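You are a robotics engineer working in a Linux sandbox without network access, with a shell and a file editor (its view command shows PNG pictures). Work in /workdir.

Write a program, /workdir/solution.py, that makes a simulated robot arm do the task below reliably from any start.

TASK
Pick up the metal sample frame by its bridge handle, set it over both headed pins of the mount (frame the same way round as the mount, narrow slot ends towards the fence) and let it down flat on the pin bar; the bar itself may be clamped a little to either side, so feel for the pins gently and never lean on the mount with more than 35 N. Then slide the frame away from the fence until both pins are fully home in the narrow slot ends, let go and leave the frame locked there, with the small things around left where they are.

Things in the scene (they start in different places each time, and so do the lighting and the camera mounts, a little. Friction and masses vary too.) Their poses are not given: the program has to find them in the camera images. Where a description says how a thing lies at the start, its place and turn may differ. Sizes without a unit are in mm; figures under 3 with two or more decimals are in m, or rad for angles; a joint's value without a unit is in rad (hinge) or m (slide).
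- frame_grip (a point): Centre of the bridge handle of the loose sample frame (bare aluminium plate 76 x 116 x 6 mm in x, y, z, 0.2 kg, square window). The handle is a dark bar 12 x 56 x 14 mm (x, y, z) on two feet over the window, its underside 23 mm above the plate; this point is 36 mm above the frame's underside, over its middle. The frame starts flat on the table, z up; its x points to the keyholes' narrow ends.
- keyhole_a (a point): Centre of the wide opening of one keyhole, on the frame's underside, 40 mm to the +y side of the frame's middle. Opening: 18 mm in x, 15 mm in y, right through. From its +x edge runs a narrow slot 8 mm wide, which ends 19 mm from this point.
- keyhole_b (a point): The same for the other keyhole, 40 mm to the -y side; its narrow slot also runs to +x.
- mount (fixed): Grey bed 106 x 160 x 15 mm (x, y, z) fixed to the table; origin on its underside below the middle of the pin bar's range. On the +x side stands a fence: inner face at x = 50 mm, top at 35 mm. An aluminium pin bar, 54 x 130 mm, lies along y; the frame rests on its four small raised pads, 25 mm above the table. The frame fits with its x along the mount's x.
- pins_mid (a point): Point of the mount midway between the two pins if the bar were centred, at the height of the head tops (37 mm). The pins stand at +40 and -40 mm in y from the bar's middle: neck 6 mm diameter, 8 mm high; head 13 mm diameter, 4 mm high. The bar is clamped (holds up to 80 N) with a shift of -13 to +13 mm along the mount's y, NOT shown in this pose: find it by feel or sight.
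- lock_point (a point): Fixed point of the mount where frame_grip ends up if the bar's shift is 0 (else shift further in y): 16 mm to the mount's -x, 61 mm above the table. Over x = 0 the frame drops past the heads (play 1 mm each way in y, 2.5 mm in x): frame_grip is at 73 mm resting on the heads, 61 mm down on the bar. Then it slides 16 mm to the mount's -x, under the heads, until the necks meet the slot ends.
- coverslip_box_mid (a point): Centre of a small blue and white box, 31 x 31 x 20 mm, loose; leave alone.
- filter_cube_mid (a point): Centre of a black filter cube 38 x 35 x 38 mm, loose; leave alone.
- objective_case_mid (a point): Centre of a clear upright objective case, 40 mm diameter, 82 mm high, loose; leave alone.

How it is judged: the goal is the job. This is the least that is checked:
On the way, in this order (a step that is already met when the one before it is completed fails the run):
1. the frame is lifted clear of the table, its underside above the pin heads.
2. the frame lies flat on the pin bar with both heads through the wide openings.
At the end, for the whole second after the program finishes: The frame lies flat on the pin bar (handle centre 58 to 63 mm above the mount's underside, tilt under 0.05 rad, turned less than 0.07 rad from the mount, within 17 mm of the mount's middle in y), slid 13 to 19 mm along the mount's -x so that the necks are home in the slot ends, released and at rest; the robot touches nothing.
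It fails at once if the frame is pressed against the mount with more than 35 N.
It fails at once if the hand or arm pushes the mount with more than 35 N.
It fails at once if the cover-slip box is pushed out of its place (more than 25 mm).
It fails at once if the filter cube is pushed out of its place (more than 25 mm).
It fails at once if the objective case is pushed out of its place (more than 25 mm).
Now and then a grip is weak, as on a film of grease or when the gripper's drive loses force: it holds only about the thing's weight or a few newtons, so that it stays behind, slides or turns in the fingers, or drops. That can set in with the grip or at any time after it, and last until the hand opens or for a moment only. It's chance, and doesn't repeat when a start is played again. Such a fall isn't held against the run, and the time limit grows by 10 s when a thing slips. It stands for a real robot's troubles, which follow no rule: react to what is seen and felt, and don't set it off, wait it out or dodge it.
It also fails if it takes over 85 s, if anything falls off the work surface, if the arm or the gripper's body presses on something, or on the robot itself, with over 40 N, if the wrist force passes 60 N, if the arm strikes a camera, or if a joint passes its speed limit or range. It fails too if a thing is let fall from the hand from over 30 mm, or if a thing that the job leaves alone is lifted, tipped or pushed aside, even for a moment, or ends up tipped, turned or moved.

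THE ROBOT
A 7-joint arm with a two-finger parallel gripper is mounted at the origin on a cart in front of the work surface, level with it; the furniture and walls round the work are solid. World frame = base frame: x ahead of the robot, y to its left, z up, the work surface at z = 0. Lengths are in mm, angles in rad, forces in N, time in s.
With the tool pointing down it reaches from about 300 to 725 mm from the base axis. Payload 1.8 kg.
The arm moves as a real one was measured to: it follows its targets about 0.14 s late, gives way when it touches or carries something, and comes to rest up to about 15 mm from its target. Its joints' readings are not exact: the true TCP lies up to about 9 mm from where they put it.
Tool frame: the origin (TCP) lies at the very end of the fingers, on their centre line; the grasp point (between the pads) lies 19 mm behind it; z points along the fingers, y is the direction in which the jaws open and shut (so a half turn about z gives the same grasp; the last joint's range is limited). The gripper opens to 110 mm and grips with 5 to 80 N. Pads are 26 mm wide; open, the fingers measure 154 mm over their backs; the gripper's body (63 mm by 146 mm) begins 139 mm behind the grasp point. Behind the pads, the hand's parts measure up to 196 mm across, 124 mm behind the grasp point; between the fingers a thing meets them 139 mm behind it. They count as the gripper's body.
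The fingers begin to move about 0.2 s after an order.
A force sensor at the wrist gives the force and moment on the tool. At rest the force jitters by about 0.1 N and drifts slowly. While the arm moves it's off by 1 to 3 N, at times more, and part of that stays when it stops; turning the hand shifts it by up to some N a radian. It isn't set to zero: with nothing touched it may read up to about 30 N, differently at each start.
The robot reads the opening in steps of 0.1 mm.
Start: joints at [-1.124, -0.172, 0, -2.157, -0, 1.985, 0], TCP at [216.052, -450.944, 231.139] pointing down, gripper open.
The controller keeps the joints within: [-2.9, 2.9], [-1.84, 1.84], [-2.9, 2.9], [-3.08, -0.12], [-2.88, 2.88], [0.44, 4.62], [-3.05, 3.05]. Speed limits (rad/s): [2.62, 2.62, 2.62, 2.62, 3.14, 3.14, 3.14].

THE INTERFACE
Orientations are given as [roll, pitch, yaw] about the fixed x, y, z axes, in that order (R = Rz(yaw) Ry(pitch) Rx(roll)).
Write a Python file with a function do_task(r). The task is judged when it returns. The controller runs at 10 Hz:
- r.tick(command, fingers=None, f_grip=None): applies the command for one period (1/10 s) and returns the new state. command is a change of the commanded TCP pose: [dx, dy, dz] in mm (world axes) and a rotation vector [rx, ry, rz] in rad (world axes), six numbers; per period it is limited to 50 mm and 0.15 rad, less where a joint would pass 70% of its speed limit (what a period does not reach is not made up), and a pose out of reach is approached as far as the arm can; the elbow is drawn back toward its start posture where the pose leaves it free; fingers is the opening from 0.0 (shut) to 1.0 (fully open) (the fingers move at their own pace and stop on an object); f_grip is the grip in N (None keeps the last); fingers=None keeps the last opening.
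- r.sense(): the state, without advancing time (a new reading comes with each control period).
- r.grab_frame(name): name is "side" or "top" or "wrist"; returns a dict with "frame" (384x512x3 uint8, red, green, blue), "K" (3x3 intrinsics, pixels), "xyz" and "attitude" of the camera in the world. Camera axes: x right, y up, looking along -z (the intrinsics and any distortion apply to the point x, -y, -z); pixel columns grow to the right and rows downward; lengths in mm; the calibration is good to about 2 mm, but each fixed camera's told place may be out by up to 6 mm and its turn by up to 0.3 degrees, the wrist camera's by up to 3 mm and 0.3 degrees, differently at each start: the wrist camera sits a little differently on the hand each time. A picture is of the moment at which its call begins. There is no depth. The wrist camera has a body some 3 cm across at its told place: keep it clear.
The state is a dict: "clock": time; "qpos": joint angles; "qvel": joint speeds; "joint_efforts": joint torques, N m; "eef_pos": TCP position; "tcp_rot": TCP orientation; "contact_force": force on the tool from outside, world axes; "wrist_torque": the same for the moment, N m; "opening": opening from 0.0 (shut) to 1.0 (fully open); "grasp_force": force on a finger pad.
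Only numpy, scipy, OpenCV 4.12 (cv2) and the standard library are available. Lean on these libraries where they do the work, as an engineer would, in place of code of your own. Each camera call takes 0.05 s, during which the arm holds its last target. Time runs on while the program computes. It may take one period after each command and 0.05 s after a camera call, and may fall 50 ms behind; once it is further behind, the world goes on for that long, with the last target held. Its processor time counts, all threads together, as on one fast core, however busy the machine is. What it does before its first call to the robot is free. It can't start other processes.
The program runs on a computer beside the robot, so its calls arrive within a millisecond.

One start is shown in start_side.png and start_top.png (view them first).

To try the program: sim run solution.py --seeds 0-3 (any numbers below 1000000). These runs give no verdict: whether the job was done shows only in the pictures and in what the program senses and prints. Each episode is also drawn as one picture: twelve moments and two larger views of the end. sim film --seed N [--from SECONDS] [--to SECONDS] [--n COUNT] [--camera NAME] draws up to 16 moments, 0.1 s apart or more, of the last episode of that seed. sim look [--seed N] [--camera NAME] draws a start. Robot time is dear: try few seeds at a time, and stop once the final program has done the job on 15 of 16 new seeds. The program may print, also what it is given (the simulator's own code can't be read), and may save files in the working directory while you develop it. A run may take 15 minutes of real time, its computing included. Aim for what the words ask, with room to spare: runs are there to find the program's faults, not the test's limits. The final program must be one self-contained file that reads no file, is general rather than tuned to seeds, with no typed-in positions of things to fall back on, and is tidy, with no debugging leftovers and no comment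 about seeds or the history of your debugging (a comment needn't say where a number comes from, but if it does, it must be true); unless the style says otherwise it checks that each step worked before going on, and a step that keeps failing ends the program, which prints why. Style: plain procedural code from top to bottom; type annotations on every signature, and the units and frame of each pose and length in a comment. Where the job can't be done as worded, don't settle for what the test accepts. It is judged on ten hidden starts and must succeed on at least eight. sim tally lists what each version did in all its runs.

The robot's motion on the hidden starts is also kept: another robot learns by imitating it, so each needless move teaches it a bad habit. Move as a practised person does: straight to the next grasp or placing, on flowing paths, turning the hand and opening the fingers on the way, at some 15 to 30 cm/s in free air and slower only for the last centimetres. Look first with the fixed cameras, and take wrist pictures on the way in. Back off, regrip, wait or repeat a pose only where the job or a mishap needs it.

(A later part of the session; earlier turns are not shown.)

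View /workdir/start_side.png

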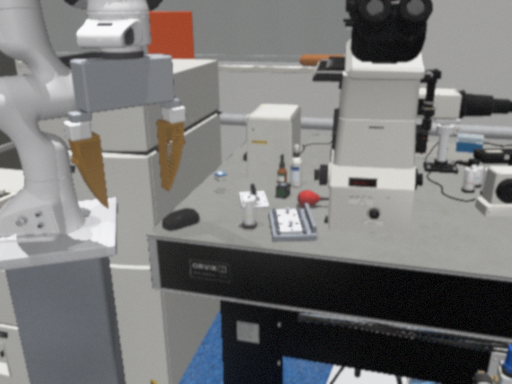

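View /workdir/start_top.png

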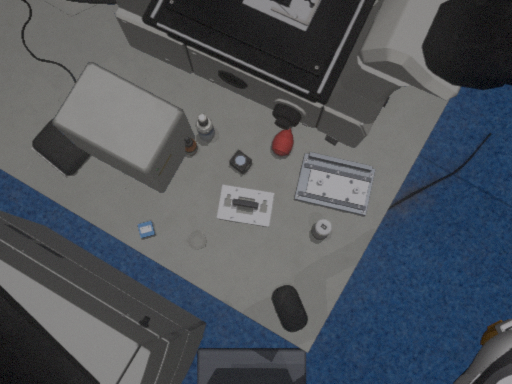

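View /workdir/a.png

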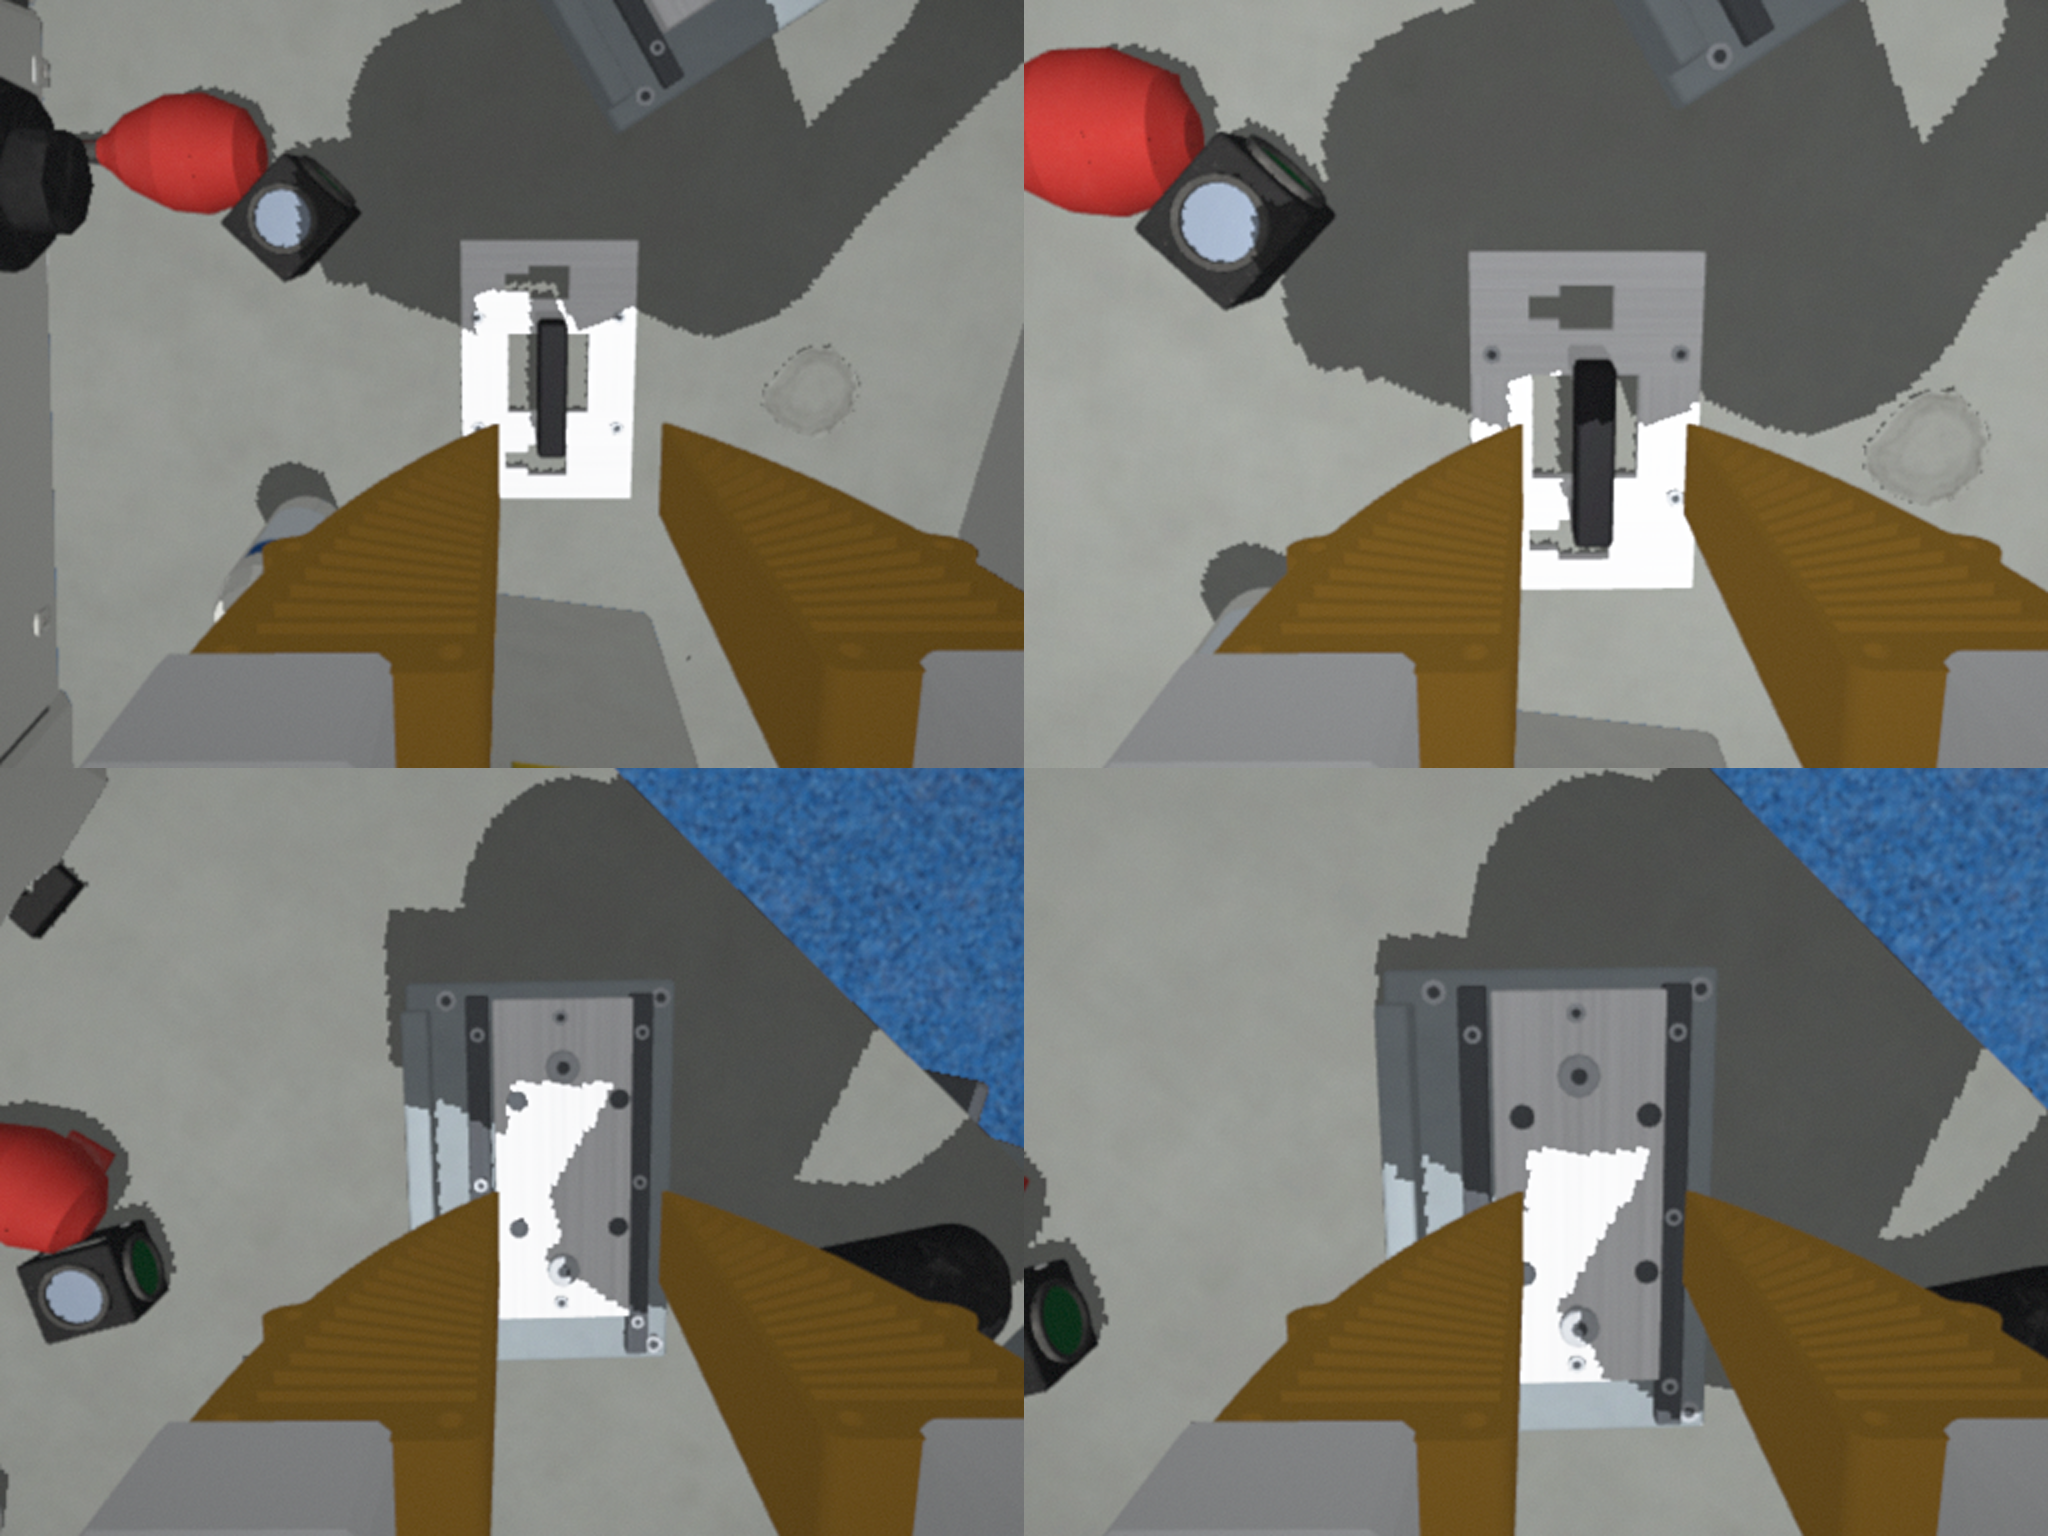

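```bash
cd /workdir; cat > kin.py <<'E'
import numpy as np
from scipy.spatial.transform import Rotation as Rot
DH=[(0,.333,0),(0,0,-np.pi/2),(0,.316,np.pi/2),(.0825,0,np.pi/2),(-.0825,.384,-np.pi/2),(0,0,np.pi/2),(.088,0,np.pi/2)]
def chain(q):
    T=np.eye(4);o=[];z=[]
    for (a,d,al),t in zip(DH,q):
        ca,sa,c,s=np.cos(al),np.sin(al),np.cos(t),np.sin(t)
        T=T@np.array([[c,-s,0,a],[s*ca,c*ca,-sa,-d*sa],[s*sa,c*sa,ca,d*ca],[0,0,0,1]])
        o.append(T[:3,3]);z.append(T[:3,2])
    return T,np.array(o),np.array(z)
def jac(q,L):
    T,o,z=chain(q); p=T[:3,3]+L*T[:3,2]
    return np.vstack([np.cross(z,p-o).T,z.T])
E
cat > idn.py <<'E'
import pickle
from kin import *
from scipy.optimize import least_squares
np.set_printoptions(precision=3,suppress=True,linewidth=200)
L,P,f,b=pickle.load(open('d/ex.pk','rb'))
for c,s in L[::40]:
    T,_,_=chain(s['qpos']); print(T[:3,:3].T@(s['eef_pos']/1000-T[:3,3])*1000,(Rot.from_matrix(T[:3,:3]).inv()*Rot.from_euler('xyz',s['tcp_rot'])).as_rotvec(),s['qpos'])
T,_,_=chain(L[0][1]['qpos']);LT=(T[:3,:3].T@(L[0][1]['eef_pos']/1000-T[:3,3]))[2]
Kq=np.diag([40,30,50,25,35,25,10.]);Kx=np.diag([750,750,750,15,15,15.])
for i,(c,s) in enumerate(L[1:-1],1):
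    e=np.r_[(c[:3]-s['eef_pos'])/1000,(Rot.from_euler('xyz',[np.pi,0,c[3]])*Rot.from_euler('xyz',s['tcp_rot']).inv()).as_rotvec()]
    J=jac(s['qpos'],LT);Jf=jac(s['qpos'],.107)
    dq=np.linalg.pinv(J)@e
    v=(L[i+1][1]['qpos']-L[i-1][1]['qpos'])/(L[i+1][1]['clock']-L[i-1][1]['clock'])
    if i%2==0: print(f"{s['clock']:.2f}",'v',(v*1000).round(0),'dq-lag',((dq-0.09*v)*1000).round(1),'tau',((Jf.T@Kx@Jf+Kq)@(dq-0.09*v)).round(1))
E
python3 idn.py
```

```text
[  0.   -0.  348.3] [0. 0. 0.] [-1.124 -0.172  0.    -2.157  0.     1.985 -0.   ]
[ -0.    0.  348.3] [-0. -0.  0.] [-0.27   0.116  0.394 -2.022 -0.045  2.137  2.058]
[ -0.   -0.  348.3] [ 0. -0. -0.] [-0.196 -0.087 -0.046 -2.321 -0.021  2.232  1.138]
[ -0.   -0.  348.3] [ 0. -0. -0.] [-0.21   0.003 -0.028 -2.407 -0.021  2.405  1.137]
[ -0.   -0.  348.3] [ 0. -0.  0.] [-0.222  0.003 -0.016 -2.407 -0.02   2.405  1.137]
0.35 v [  8.   0.  50. -25.   0.   0.  73.] dq-lag [  5.9 -18.2   7.1 -19.4   3.    4.6  28.7] tau [ 2.5 -1.3  2.7 -1.1  0.5 -0.3  0.5]
0.55 v [ 69. -28. 110. -85.   0.  -0. 288.] dq-lag [  6.  -44.2  10.  -41.6   9.1  12.9  34.1] tau [ 3.2 -4.1  3.5 -1.3  0.9 -0.2  0.7]
0.75 v [ 120. -135.  161. -181.   26.   21.  437.] dq-lag [  5.  -55.7   9.7 -53.   16.3  19.8  34.5] tau [ 2.9 -5.1  3.3 -1.8  1.3 -0.2  0.8]
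0.95 v [ 155. -198.  204. -237.   76.   43.  544.] dq-lag [  4.6 -54.3  11.1 -53.7  17.3  21.3  37.4] tau [ 2.9 -4.4  3.3 -2.4  1.3 -0.2  0.8]
1.15 v [ 195. -192.  243. -237.  106.   55.  644.] dq-lag [  4.  -50.9  13.6 -50.   19.1  20.7  39.8] tau [ 3.  -3.8  3.6 -2.4  1.4 -0.2  0.9]
1.35 v [ 235. -148.  276. -196.  126.   64.  732.] dq-lag [  3.  -47.1  16.4 -44.2  21.3  18.7  41.2] tau [ 3.1 -3.5  3.8 -2.1  1.5 -0.2  0.9]
1.55 v [ 268.  -81.  299. -128.  130.   73.  806.] dq-lag [  1.8 -41.3  19.1 -36.6  23.4  16.4  41.9] tau [ 3.2 -3.1  4.  -1.5  1.6 -0.1  1. ]
1.75 v [287.  -9. 309. -52. 109.  84. 861.] dq-lag [  0.2 -31.6  21.7 -26.8  24.8  14.   42.4] tau [ 3.2 -2.4  4.2 -0.9  1.6  0.   1. ]
1.95 v [288.   3. 307.  -8.  68.  89. 891.] dq-lag [-2.9 -2.6 25.3 -6.3 24.  12.6 43.8] tau [ 3.1  0.2  4.6 -0.4  1.7  0.2  1. ]
2.15 v [290.  86. 283.  21.  10. 137. 903.] dq-lag [-10.1  35.6  30.9  28.8  20.5   2.3  45.7] tau [2.6 2.5 4.8 1.8 1.7 0.5 0.9]
2.35 v [276. 260. 238. 174.  -0. 107. 872.] dq-lag [-17.5  53.5  36.   49.6   0.8  -3.9  51. ] tau [1.9 2.9 4.7 3.7 0.8 0.9 0.9]
2.55 v [ 280.  374.  164.  292. -127.   64.  848.] dq-lag [-22.3  56.8  40.4  51.6 -20.   -2.9  56.7] tau [ 1.5  3.2  4.7  3.6 -0.2  0.9  0.9]
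2.75 v [ 304.  413.   75.  333. -227.   29.  791.] dq-lag [-20.   56.2  37.1  51.6 -24.6  -4.1  55.4] tau [ 1.4  3.1  4.2  3.5 -0.4  0.9  0.9]
2.95 v [ 309.  394.    4.  334. -225.    2.  667.] dq-lag [-13.8  52.1  28.8  49.9 -29.2  -6.7  52.5] tau [ 1.2  2.7  3.3  3.5 -0.7  0.9  0.8]
3.15 v [ 292.  332.  -48.  295. -174.    0.  507.] dq-lag [ -9.3  43.9  19.1  46.2 -31.5 -13.4  45.5] tau [ 0.2  2.   1.5  3.2 -0.9  0.6  0.7]
3.35 v [ 283.  235. -137.  221.  -98.   -0.  309.] dq-lag [-10.2  32.6  17.1  39.9 -31.  -20.   38.4] tau [-0.3  1.1  0.9  2.9 -1.   0.2  0.6]
3.55 v [ 222.  119. -169.  117.  -22.    0.  114.] dq-lag [-10.6  18.5  14.6  29.5 -27.5 -23.1  29.7] tau [-0.7 -0.1  0.4  2.5 -1.  -0.1  0.5]
3.75 v [ 165.   19. -172.   28.   -0.   -4.    6.] dq-lag [ -8.9  12.9  13.9  24.8 -22.7 -22.5  27. ] tau [-0.2 -0.6  0.9  2.3 -0.8 -0.1  0.4]
3.95 v [ 150.    0. -157.    8.    0.   -2.   -0.] dq-lag [ -7.7  12.4  13.8  24.1 -17.3 -21.5  23.7] tau [ 0.3 -0.6  1.3  2.2 -0.6 -0.1  0.4]
4.15 v [ 143.   -0. -144.    4.    0.    0.   -0.] dq-lag [ -8.   10.9  13.1  23.3 -12.5 -21.6  20.3] tau [ 0.2 -0.8  1.2  2.3 -0.4 -0.1  0.3]
4.35 v [ 120.    0. -122.    3.   -0.   -0.    0.] dq-lag [ -6.9   9.5  11.3  22.6  -8.  -21.4  17.1] tau [ 0.2 -0.9  1.1  2.3 -0.2 -0.1  0.3]
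4.60 v [ 109.   14. -111.    0.    0.   -0.    0.] dq-lag [-6.  14.6 10.2 13.2 -7.2 -4.7 16.5] tau [ 0.3  1.5  1.   0.2 -0.1 -0.   0.3]
4.80 v [ 109.  106. -110.  -17.   -0.   96.   -0.] dq-lag [ -5.6  15.    9.3  -7.8 -11.6  24.5  19.4] tau [ 0.3  4.3  0.8 -3.1 -0.3  0.2  0.3]
5.05 v [  99.  143. -106.  -89.   -0.  230.    0.] dq-lag [ -3.4   7.1   7.3 -15.2 -18.4  24.6  23.7] tau [ 0.5  3.6  0.8 -3.4 -0.7  0.   0.4]
5.25 v [  98.  159. -104.  -99.   -3.  242.   -0.] dq-lag [ -0.9   6.2   5.  -12.7 -25.6  23.4  28.5] tau [ 0.6  2.9  0.7 -2.7 -1.   0.1  0.4]
5.50 v [ 87. 116. -93. -54. -13. 172.   3.] dq-lag [  1.6   0.9   2.2 -10.5 -26.6  17.9  30.7] tau [ 0.7  1.3  0.6 -1.5 -1.   0.2  0.4]
5.70 v [ 80.  68. -82. -21.  -1.  83.   0.] dq-lag [  2.3  -4.    1.3  -9.  -24.9  12.8  29.6] tau [ 0.7 -0.1  0.6 -0.6 -1.   0.3  0.4]
5.95 v [ 65.   3. -66.  -0.   0.   9.  -0.] dq-lag [  2.2  -7.3   1.   -9.3 -19.5  10.5  26.1] tau [ 0.7 -0.8  0.6 -0.1 -0.7  0.3  0.4]
6.15 v [ 68.   0. -69.   0.  -0.   4.   0.] dq-lag [  0.6  -7.6   2.3  -9.3 -15.2   9.8  23.1] tau [ 0.6 -0.9  0.6 -0.1 -0.5  0.3  0.4]
6.35 v [ 64.  -0. -65.  -0.   0.   3.  -0.] dq-lag [ -0.2  -8.1   3.   -9.3 -11.    9.4  20.3] tau [ 0.5 -1.   0.7 -0.  -0.4  0.3  0.3]
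6.55 v [ 53.  -0. -54.   0.  -0.   2.  -0.] dq-lag [-0.3 -8.5  3.  -9.4 -7.1  9.1 17.6] tau [ 0.5 -1.1  0.7  0.  -0.2  0.3  0.3]
6.80 v [ 14.  -2. -53.  -3.   0.  -0. -80.] dq-lag [-11.1 -30.2   3.8 -29.5   0.7   8.3 -21.9] tau [-1.9 -3.3 -1.2 -0.5 -0.2  0.1 -0.4]
7.00 v [ -10. -115. -146. -111.    3.    0. -470.] dq-lag [-31.3 -69.   12.7 -64.7  15.6   6.1 -53.4] tau [-5.2 -7.5 -3.  -1.4  0.2 -0.3 -0.9]
7.20 v [-138. -312. -148. -259.   58.  -25. -788.] dq-lag [-30.6 -80.9   8.9 -74.4  24.5  -0.4 -67.2] tau [-5.6 -8.2 -3.7 -2.3  0.5 -0.8 -1.1]
7.40 v [-202. -397. -169. -285.   56. -108. -941.] dq-lag [-20.  -74.1   2.8 -68.4  24.5   0.6 -67.4] tau [-3.9 -6.9 -2.9 -2.7  0.5 -0.8 -1.2]
7.60 v [-179. -369. -194. -239.   20. -130. -921.] dq-lag [-12.4 -63.   -1.9 -56.2  23.3  -0.4 -63.2] tau [-2.8 -5.7 -2.3 -2.3  0.5 -0.8 -1.1]
7.80 v [-139. -283. -180. -161.    0. -119. -769.] dq-lag [ -6.5 -51.5  -4.9 -43.   20.1  -2.7 -53.2] tau [-1.9 -4.8 -1.9 -1.6  0.5 -0.6 -1. ]
8.00 v [ -89. -173. -117.  -89.   -0.  -77. -489.] dq-lag [ -1.3 -39.8  -4.5 -31.8  14.9  -4.1 -35.5] tau [-0.7 -3.7 -0.9 -1.2  0.4 -0.6 -0.7]
8.20 v [ -24.  -56.  -21.  -36.    0.  -14. -135.] dq-lag [  1.4 -30.4  -2.6 -24.1  13.5  -4.6 -18.7] tau [ 0.1 -2.7 -0.1 -1.   0.5 -0.5 -0.3]
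8.40 v [ -0.  -1.  -0.  -9.  -0.   0. -13.] dq-lag [ -0.5 -32.4  -3.8 -22.8  13.6  -5.8 -21.5] tau [-0.5 -3.3 -0.7 -0.5  0.5 -0.4 -0.3]
8.60 v [-0. -0.  0. -1. -0.  0. -2.] dq-lag [ -0.6 -32.4  -3.7 -22.6  13.6  -5.9 -21.4] tau [-0.5 -3.4 -0.7 -0.4  0.5 -0.4 -0.3]
8.80 v [ 0.  0.  1. -0.  0. -0. -0.] dq-lag [ -0.6 -32.4  -3.8 -22.7  13.6  -5.9 -21.4] tau [-0.6 -3.4 -0.7 -0.4  0.5 -0.4 -0.3]
9.05 v [-0. -0.  3. -7.  0. -0.  0.] dq-lag [ -0.9 -29.7  -4.3 -24.3  13.7  -0.7 -21.4] tau [-0.7 -2.7 -0.9 -1.   0.5 -0.4 -0.3]
9.25 v [  0.   0.   3. -86.  -0.  76.   0.] dq-lag [ -1.2 -11.1  -4.8 -26.2  14.2  24.7 -21.6] tau [-0.9  0.8 -1.1 -2.9  0.5  0.1 -0.3]
9.45 v [  -0.   54.    2. -161.   -0.  240.    0.] dq-lag [ -1.5  12.2  -5.4 -13.5  15.5  28.  -22.5] tau [-1.   3.8 -1.3 -3.5  0.6  0.1 -0.3]
9.65 v [  -5.  164.    5. -117.    0.  277.   -0.] dq-lag [ -1.6  13.8  -5.6  -6.5  17.5  22.9 -24.1] tau [-1.1  3.1 -1.4 -2.4  0.7  0.2 -0.3]
9.85 v [ -9. 166.   7. -50.  -0. 197.   0.] dq-lag [ -2.    2.6  -4.8  -5.6  19.5  15.1 -25.6] tau [-1.1  0.8 -1.3 -0.8  0.7  0.3 -0.3]
10.05 v [-8. 63.  7. -3. -0. 54. -0.] dq-lag [ -2.5  -8.4  -3.9  -6.8  20.2   8.5 -26.3] tau [-1.1 -1.2 -1.2  0.3  0.8  0.4 -0.3]
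10.25 v [-7.  0.  7.  0. -0.  3.  0.] dq-lag [ -2.7  -5.8  -3.8  -7.1  20.3  10.2 -26.4] tau [-1.1 -0.6 -1.2 -0.1  0.8  0.3 -0.3]
10.45 v [-7.  0.  7. -0.  0.  0. -0.] dq-lag [ -2.7  -5.8  -3.8  -7.1  20.3  10.1 -26.4] tau [-1.1 -0.6 -1.2 -0.1  0.8  0.3 -0.3]
10.65 v [-6. -0.  6. -0. -0.  0. -0.] dq-lag [ -2.8  -5.8  -3.7  -7.1  20.4  10.2 -26.4] tau [-1.1 -0.6 -1.2 -0.1  0.8  0.3 -0.3]
10.90 v [-4.  0.  5. -0.  0.  1. -0.] dq-lag [ -2.7  -4.   -3.4  -4.8  20.5   9.5 -26.2] tau [-1.1 -0.5 -1.1  0.1  0.8  0.4 -0.3]
11.10 v [-3. -0.  6.  0.  0.  4.  0.] dq-lag [ -2.7  -0.3  -3.4  -0.2  20.7   7.8 -25.7] tau [-1.1 -0.4 -1.1  0.5  0.8  0.4 -0.3]
11.30 v [-3.  0.  6. -0. -0.  4.  0.] dq-lag [ -2.7   3.3  -3.4   4.3  20.9   6.1 -25.2] tau [-1.1 -0.3 -1.2  0.9  0.8  0.5 -0.3]
11.50 v [-3.  0.  6.  0.  0.  4. -0.] dq-lag [ -2.7   6.9  -3.3   8.9  21.1   4.4 -24.7] tau [-1.1 -0.2 -1.2  1.3  0.8  0.5 -0.3]
11.70 v [-2. -0.  5.  0.  0.  4.  0.] dq-lag [ -2.7  10.5  -3.3  13.5  21.3   2.7 -24.1] tau [-1.1 -0.1 -1.1  1.8  0.8  0.6 -0.3]
11.90 v [-2. -0.  4. -0.  0.  2. -0.] dq-lag [ -2.8  12.3  -3.3  15.7  21.4   1.7 -23.9] tau [-1.1  0.  -1.2  1.9  0.9  0.6 -0.3]
12.10 v [-3.  0.  3. -0. -0.  0.  0.] dq-lag [ -2.8  12.3  -3.2  15.7  21.4   1.8 -23.9] tau [-1.1  0.  -1.2  2.   0.9  0.6 -0.3]
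12.30 v [-4.  0.  2. -0.  0.  0. -0.] dq-lag [ -3.    8.7  -3.3  11.2  21.2   2.7 -24.4] tau [-1.2 -0.1 -1.2  1.5  0.8  0.5 -0.3]
12.50 v [-5. -0.  1.  0. -0.  0.  0.] dq-lag [ -3.    5.1  -3.3   6.6  21.    3.7 -24.9] tau [-1.1 -0.2 -1.2  1.   0.8  0.4 -0.3]
12.70 v [-4. -0.  1. -0.  0. -0.  0.] dq-lag [ -3.    1.5  -3.3   2.1  20.9   4.7 -25.5] tau [-1.1 -0.2 -1.2  0.6  0.8  0.3 -0.3]
12.90 v [-4.  0.  1.  0. -0.  0. -0.] dq-lag [ -3.1  -2.2  -3.4  -2.5  20.7   5.6 -26. ] tau [-1.2 -0.3 -1.2  0.1  0.8  0.2 -0.3]
13.10 v [-4.  0.  1. -0.  0.  0. -0.] dq-lag [ -3.1  -5.8  -3.4  -7.1  20.5   6.5 -26.6] tau [-1.2 -0.4 -1.2 -0.3  0.8  0.1 -0.3]
13.30 v [-3. -0.  2. -0. -0.  0.  0.] dq-lag [ -3.   -5.8  -3.3  -7.1  20.5   6.5 -26.6] tau [-1.1 -0.4 -1.2 -0.3  0.8  0.1 -0.3]
13.50 v [-1.  0.  5. -0.  0. -0. -0.] dq-lag [ -2.5  -6.2  -2.9  -7.6  20.5   6.6 -25.2] tau [-0.9 -0.4 -1.  -0.4  0.8  0.1 -0.3]
13.70 v [ 0. -0. 11. -0.  0.  0.  0.] dq-lag [ -2.1  -7.1  -2.9  -8.7  20.5   6.8 -22.4] tau [-0.9 -0.4 -0.9 -0.5  0.8  0.1 -0.3]
13.90 v [-0.  0. 11.  0. -0. -0. -0.] dq-lag [ -1.9  -8.   -2.8  -9.8  20.5   7.  -19.6] tau [-0.8 -0.5 -0.9 -0.6  0.9  0.1 -0.2]
14.10 v [ 0. -0. 11. -0.  2. -0. -0.] dq-lag [ -1.5  -8.8  -2.4 -10.9  20.2   7.2 -16.8] tau [-0.7 -0.5 -0.8 -0.7  0.9  0.1 -0.1]
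14.30 v [-0.  0. 11.  0.  2.  0.  0.] dq-lag [ -1.2  -9.7  -2.  -12.   19.7   7.4 -14. ] tau [-0.6 -0.5 -0.7 -0.8  0.9  0.  -0.1]
14.50 v [ 0. -0.  7. -0.  2. -0.  0.] dq-lag [ -1.5 -10.1  -2.1 -12.5  19.3   7.5 -12.6] tau [-0.7 -0.5 -0.8 -0.9  0.9  0.  -0. ]
14.70 v [-0. -0.  0.  0.  0.  0.  0.] dq-lag [ -1.8 -10.1  -1.7 -12.5  19.4   7.5 -12.6] tau [-0.7 -0.5 -0.7 -0.9  0.9  0.  -0. ]
14.90 v [-0.  0.  0.  0. -0. -0. -0.] dq-lag [ -3.2  -9.3  -3.1 -11.5  19.4   7.4 -15.4] tau [-1.3 -0.5 -1.3 -0.8  0.9  0.1 -0.1]
15.10 v [-6.  0. -0.  0.  0. -0.  0.] dq-lag [ -3.8  -8.4  -4.3 -10.4  19.4   7.2 -18.2] tau [-1.6 -0.5 -1.7 -0.7  0.8  0.1 -0.1]
15.30 v [-12.  -0.  -0.  -0.   0.   0.  -0.] dq-lag [ -3.7  -7.5  -4.6  -9.3  19.4   7.  -21. ] tau [-1.6 -0.5 -1.7 -0.6  0.8  0.1 -0.2]
15.50 v [-11.  -0.  -0.   0.   0.   0.  -0.] dq-lag [ -4.   -6.7  -4.8  -8.2  19.4   6.8 -23.8] tau [-1.7 -0.4 -1.8 -0.5  0.8  0.1 -0.2]
15.70 v [-10.   0.   0.   0.  -0.   0.   0.] dq-lag [ -4.3  -5.8  -5.1  -7.1  19.5   6.6 -26.6] tau [-1.8 -0.4 -1.9 -0.3  0.8  0.1 -0.3]
15.90 v [-4.  0.  0. -0.  0. -0.  0.] dq-lag [ -4.2  -5.8  -4.3  -7.1  19.5   6.6 -26.6] tau [-1.6 -0.4 -1.6 -0.3  0.8  0.1 -0.3]
16.10 v [-0.  0.  0. -0. -0. -0. -0.] dq-lag [ -4.4  -7.1  -4.3  -6.6  19.5   4.7 -26.6] tau [-1.6 -0.7 -1.7 -0.1  0.8  0.1 -0.3]
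16.30 v [-0. -0.  0.  0.  0.  0. -0.] dq-lag [ -4.4  -9.8  -4.3  -5.6  19.5   1.  -26.7] tau [-1.6 -1.3 -1.7  0.3  0.8  0.1 -0.3]
16.50 v [-0. -0. -0. -0.  0.  0.  0.] dq-lag [ -4.4 -12.5  -4.2  -4.6  19.5  -2.7 -26.7] tau [-1.6 -1.9 -1.7  0.8  0.8  0.1 -0.3]
16.70 v [-0.  0. -0. -0. -0. -0. -0.] dq-lag [ -4.3 -15.2  -4.2  -3.6  19.5  -6.4 -26.7] tau [-1.6 -2.5 -1.6  1.2  0.8  0.1 -0.3]
16.90 v [-0. -0. -0.  0. -0. -0. -0.] dq-lag [ -4.3 -17.9  -4.1  -2.6  19.5 -10.1 -26.8] tau [-1.6 -3.1 -1.6  1.7  0.8  0.1 -0.3]
17.10 v [-0.  0.  0.  0.  0.  0. -0.] dq-lag [ -4.2 -19.3  -4.1  -2.1  19.5 -11.9 -26.8] tau [-1.6 -3.4 -1.6  1.9  0.8  0.1 -0.3]
17.30 v [-0. -0.  0.  0.  0.  0.  0.] dq-lag [ -4.2 -19.3  -4.1  -2.1  19.5 -11.9 -26.8] tau [-1.6 -3.4 -1.6  1.9  0.8  0.1 -0.3]
17.50 v [-0. -0.  0. -0.  0. -0.  0.] dq-lag [ -4.2 -16.6  -4.1  -3.1  19.5  -8.2 -26.8] tau [-1.5 -2.8 -1.6  1.5  0.8  0.1 -0.3]
17.70 v [-0.  0. -0.  0. -0.  0.  0.] dq-lag [ -4.2 -13.9  -4.1  -4.1  19.5  -4.5 -26.7] tau [-1.5 -2.2 -1.6  1.   0.8  0.1 -0.3]
17.90 v [-0. -0. -0. -0.  0. -0. -0.] dq-lag [ -4.2 -11.2  -4.   -5.1  19.5  -0.8 -26.7] tau [-1.5 -1.6 -1.6  0.6  0.8  0.1 -0.3]
18.10 v [-0.  0.  0. -0.  0. -0. -0.] dq-lag [ -4.2  -8.5  -4.   -6.1  19.5   2.9 -26.6] tau [-1.5 -1.  -1.6  0.1  0.8  0.1 -0.3]
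18.30 v [-0. -0. -0.  0. -0.  0.  0.] dq-lag [ -4.2  -5.8  -4.   -7.1  19.5   6.6 -26.6] tau [-1.5 -0.4 -1.6 -0.3  0.8  0.1 -0.3]
18.50 v [-0.  0.  0. -0.  0.  0. -0.] dq-lag [ -4.2  -5.8  -4.   -7.1  19.5   6.6 -26.6] tau [-1.5 -0.4 -1.6 -0.3  0.8  0.1 -0.3]
```

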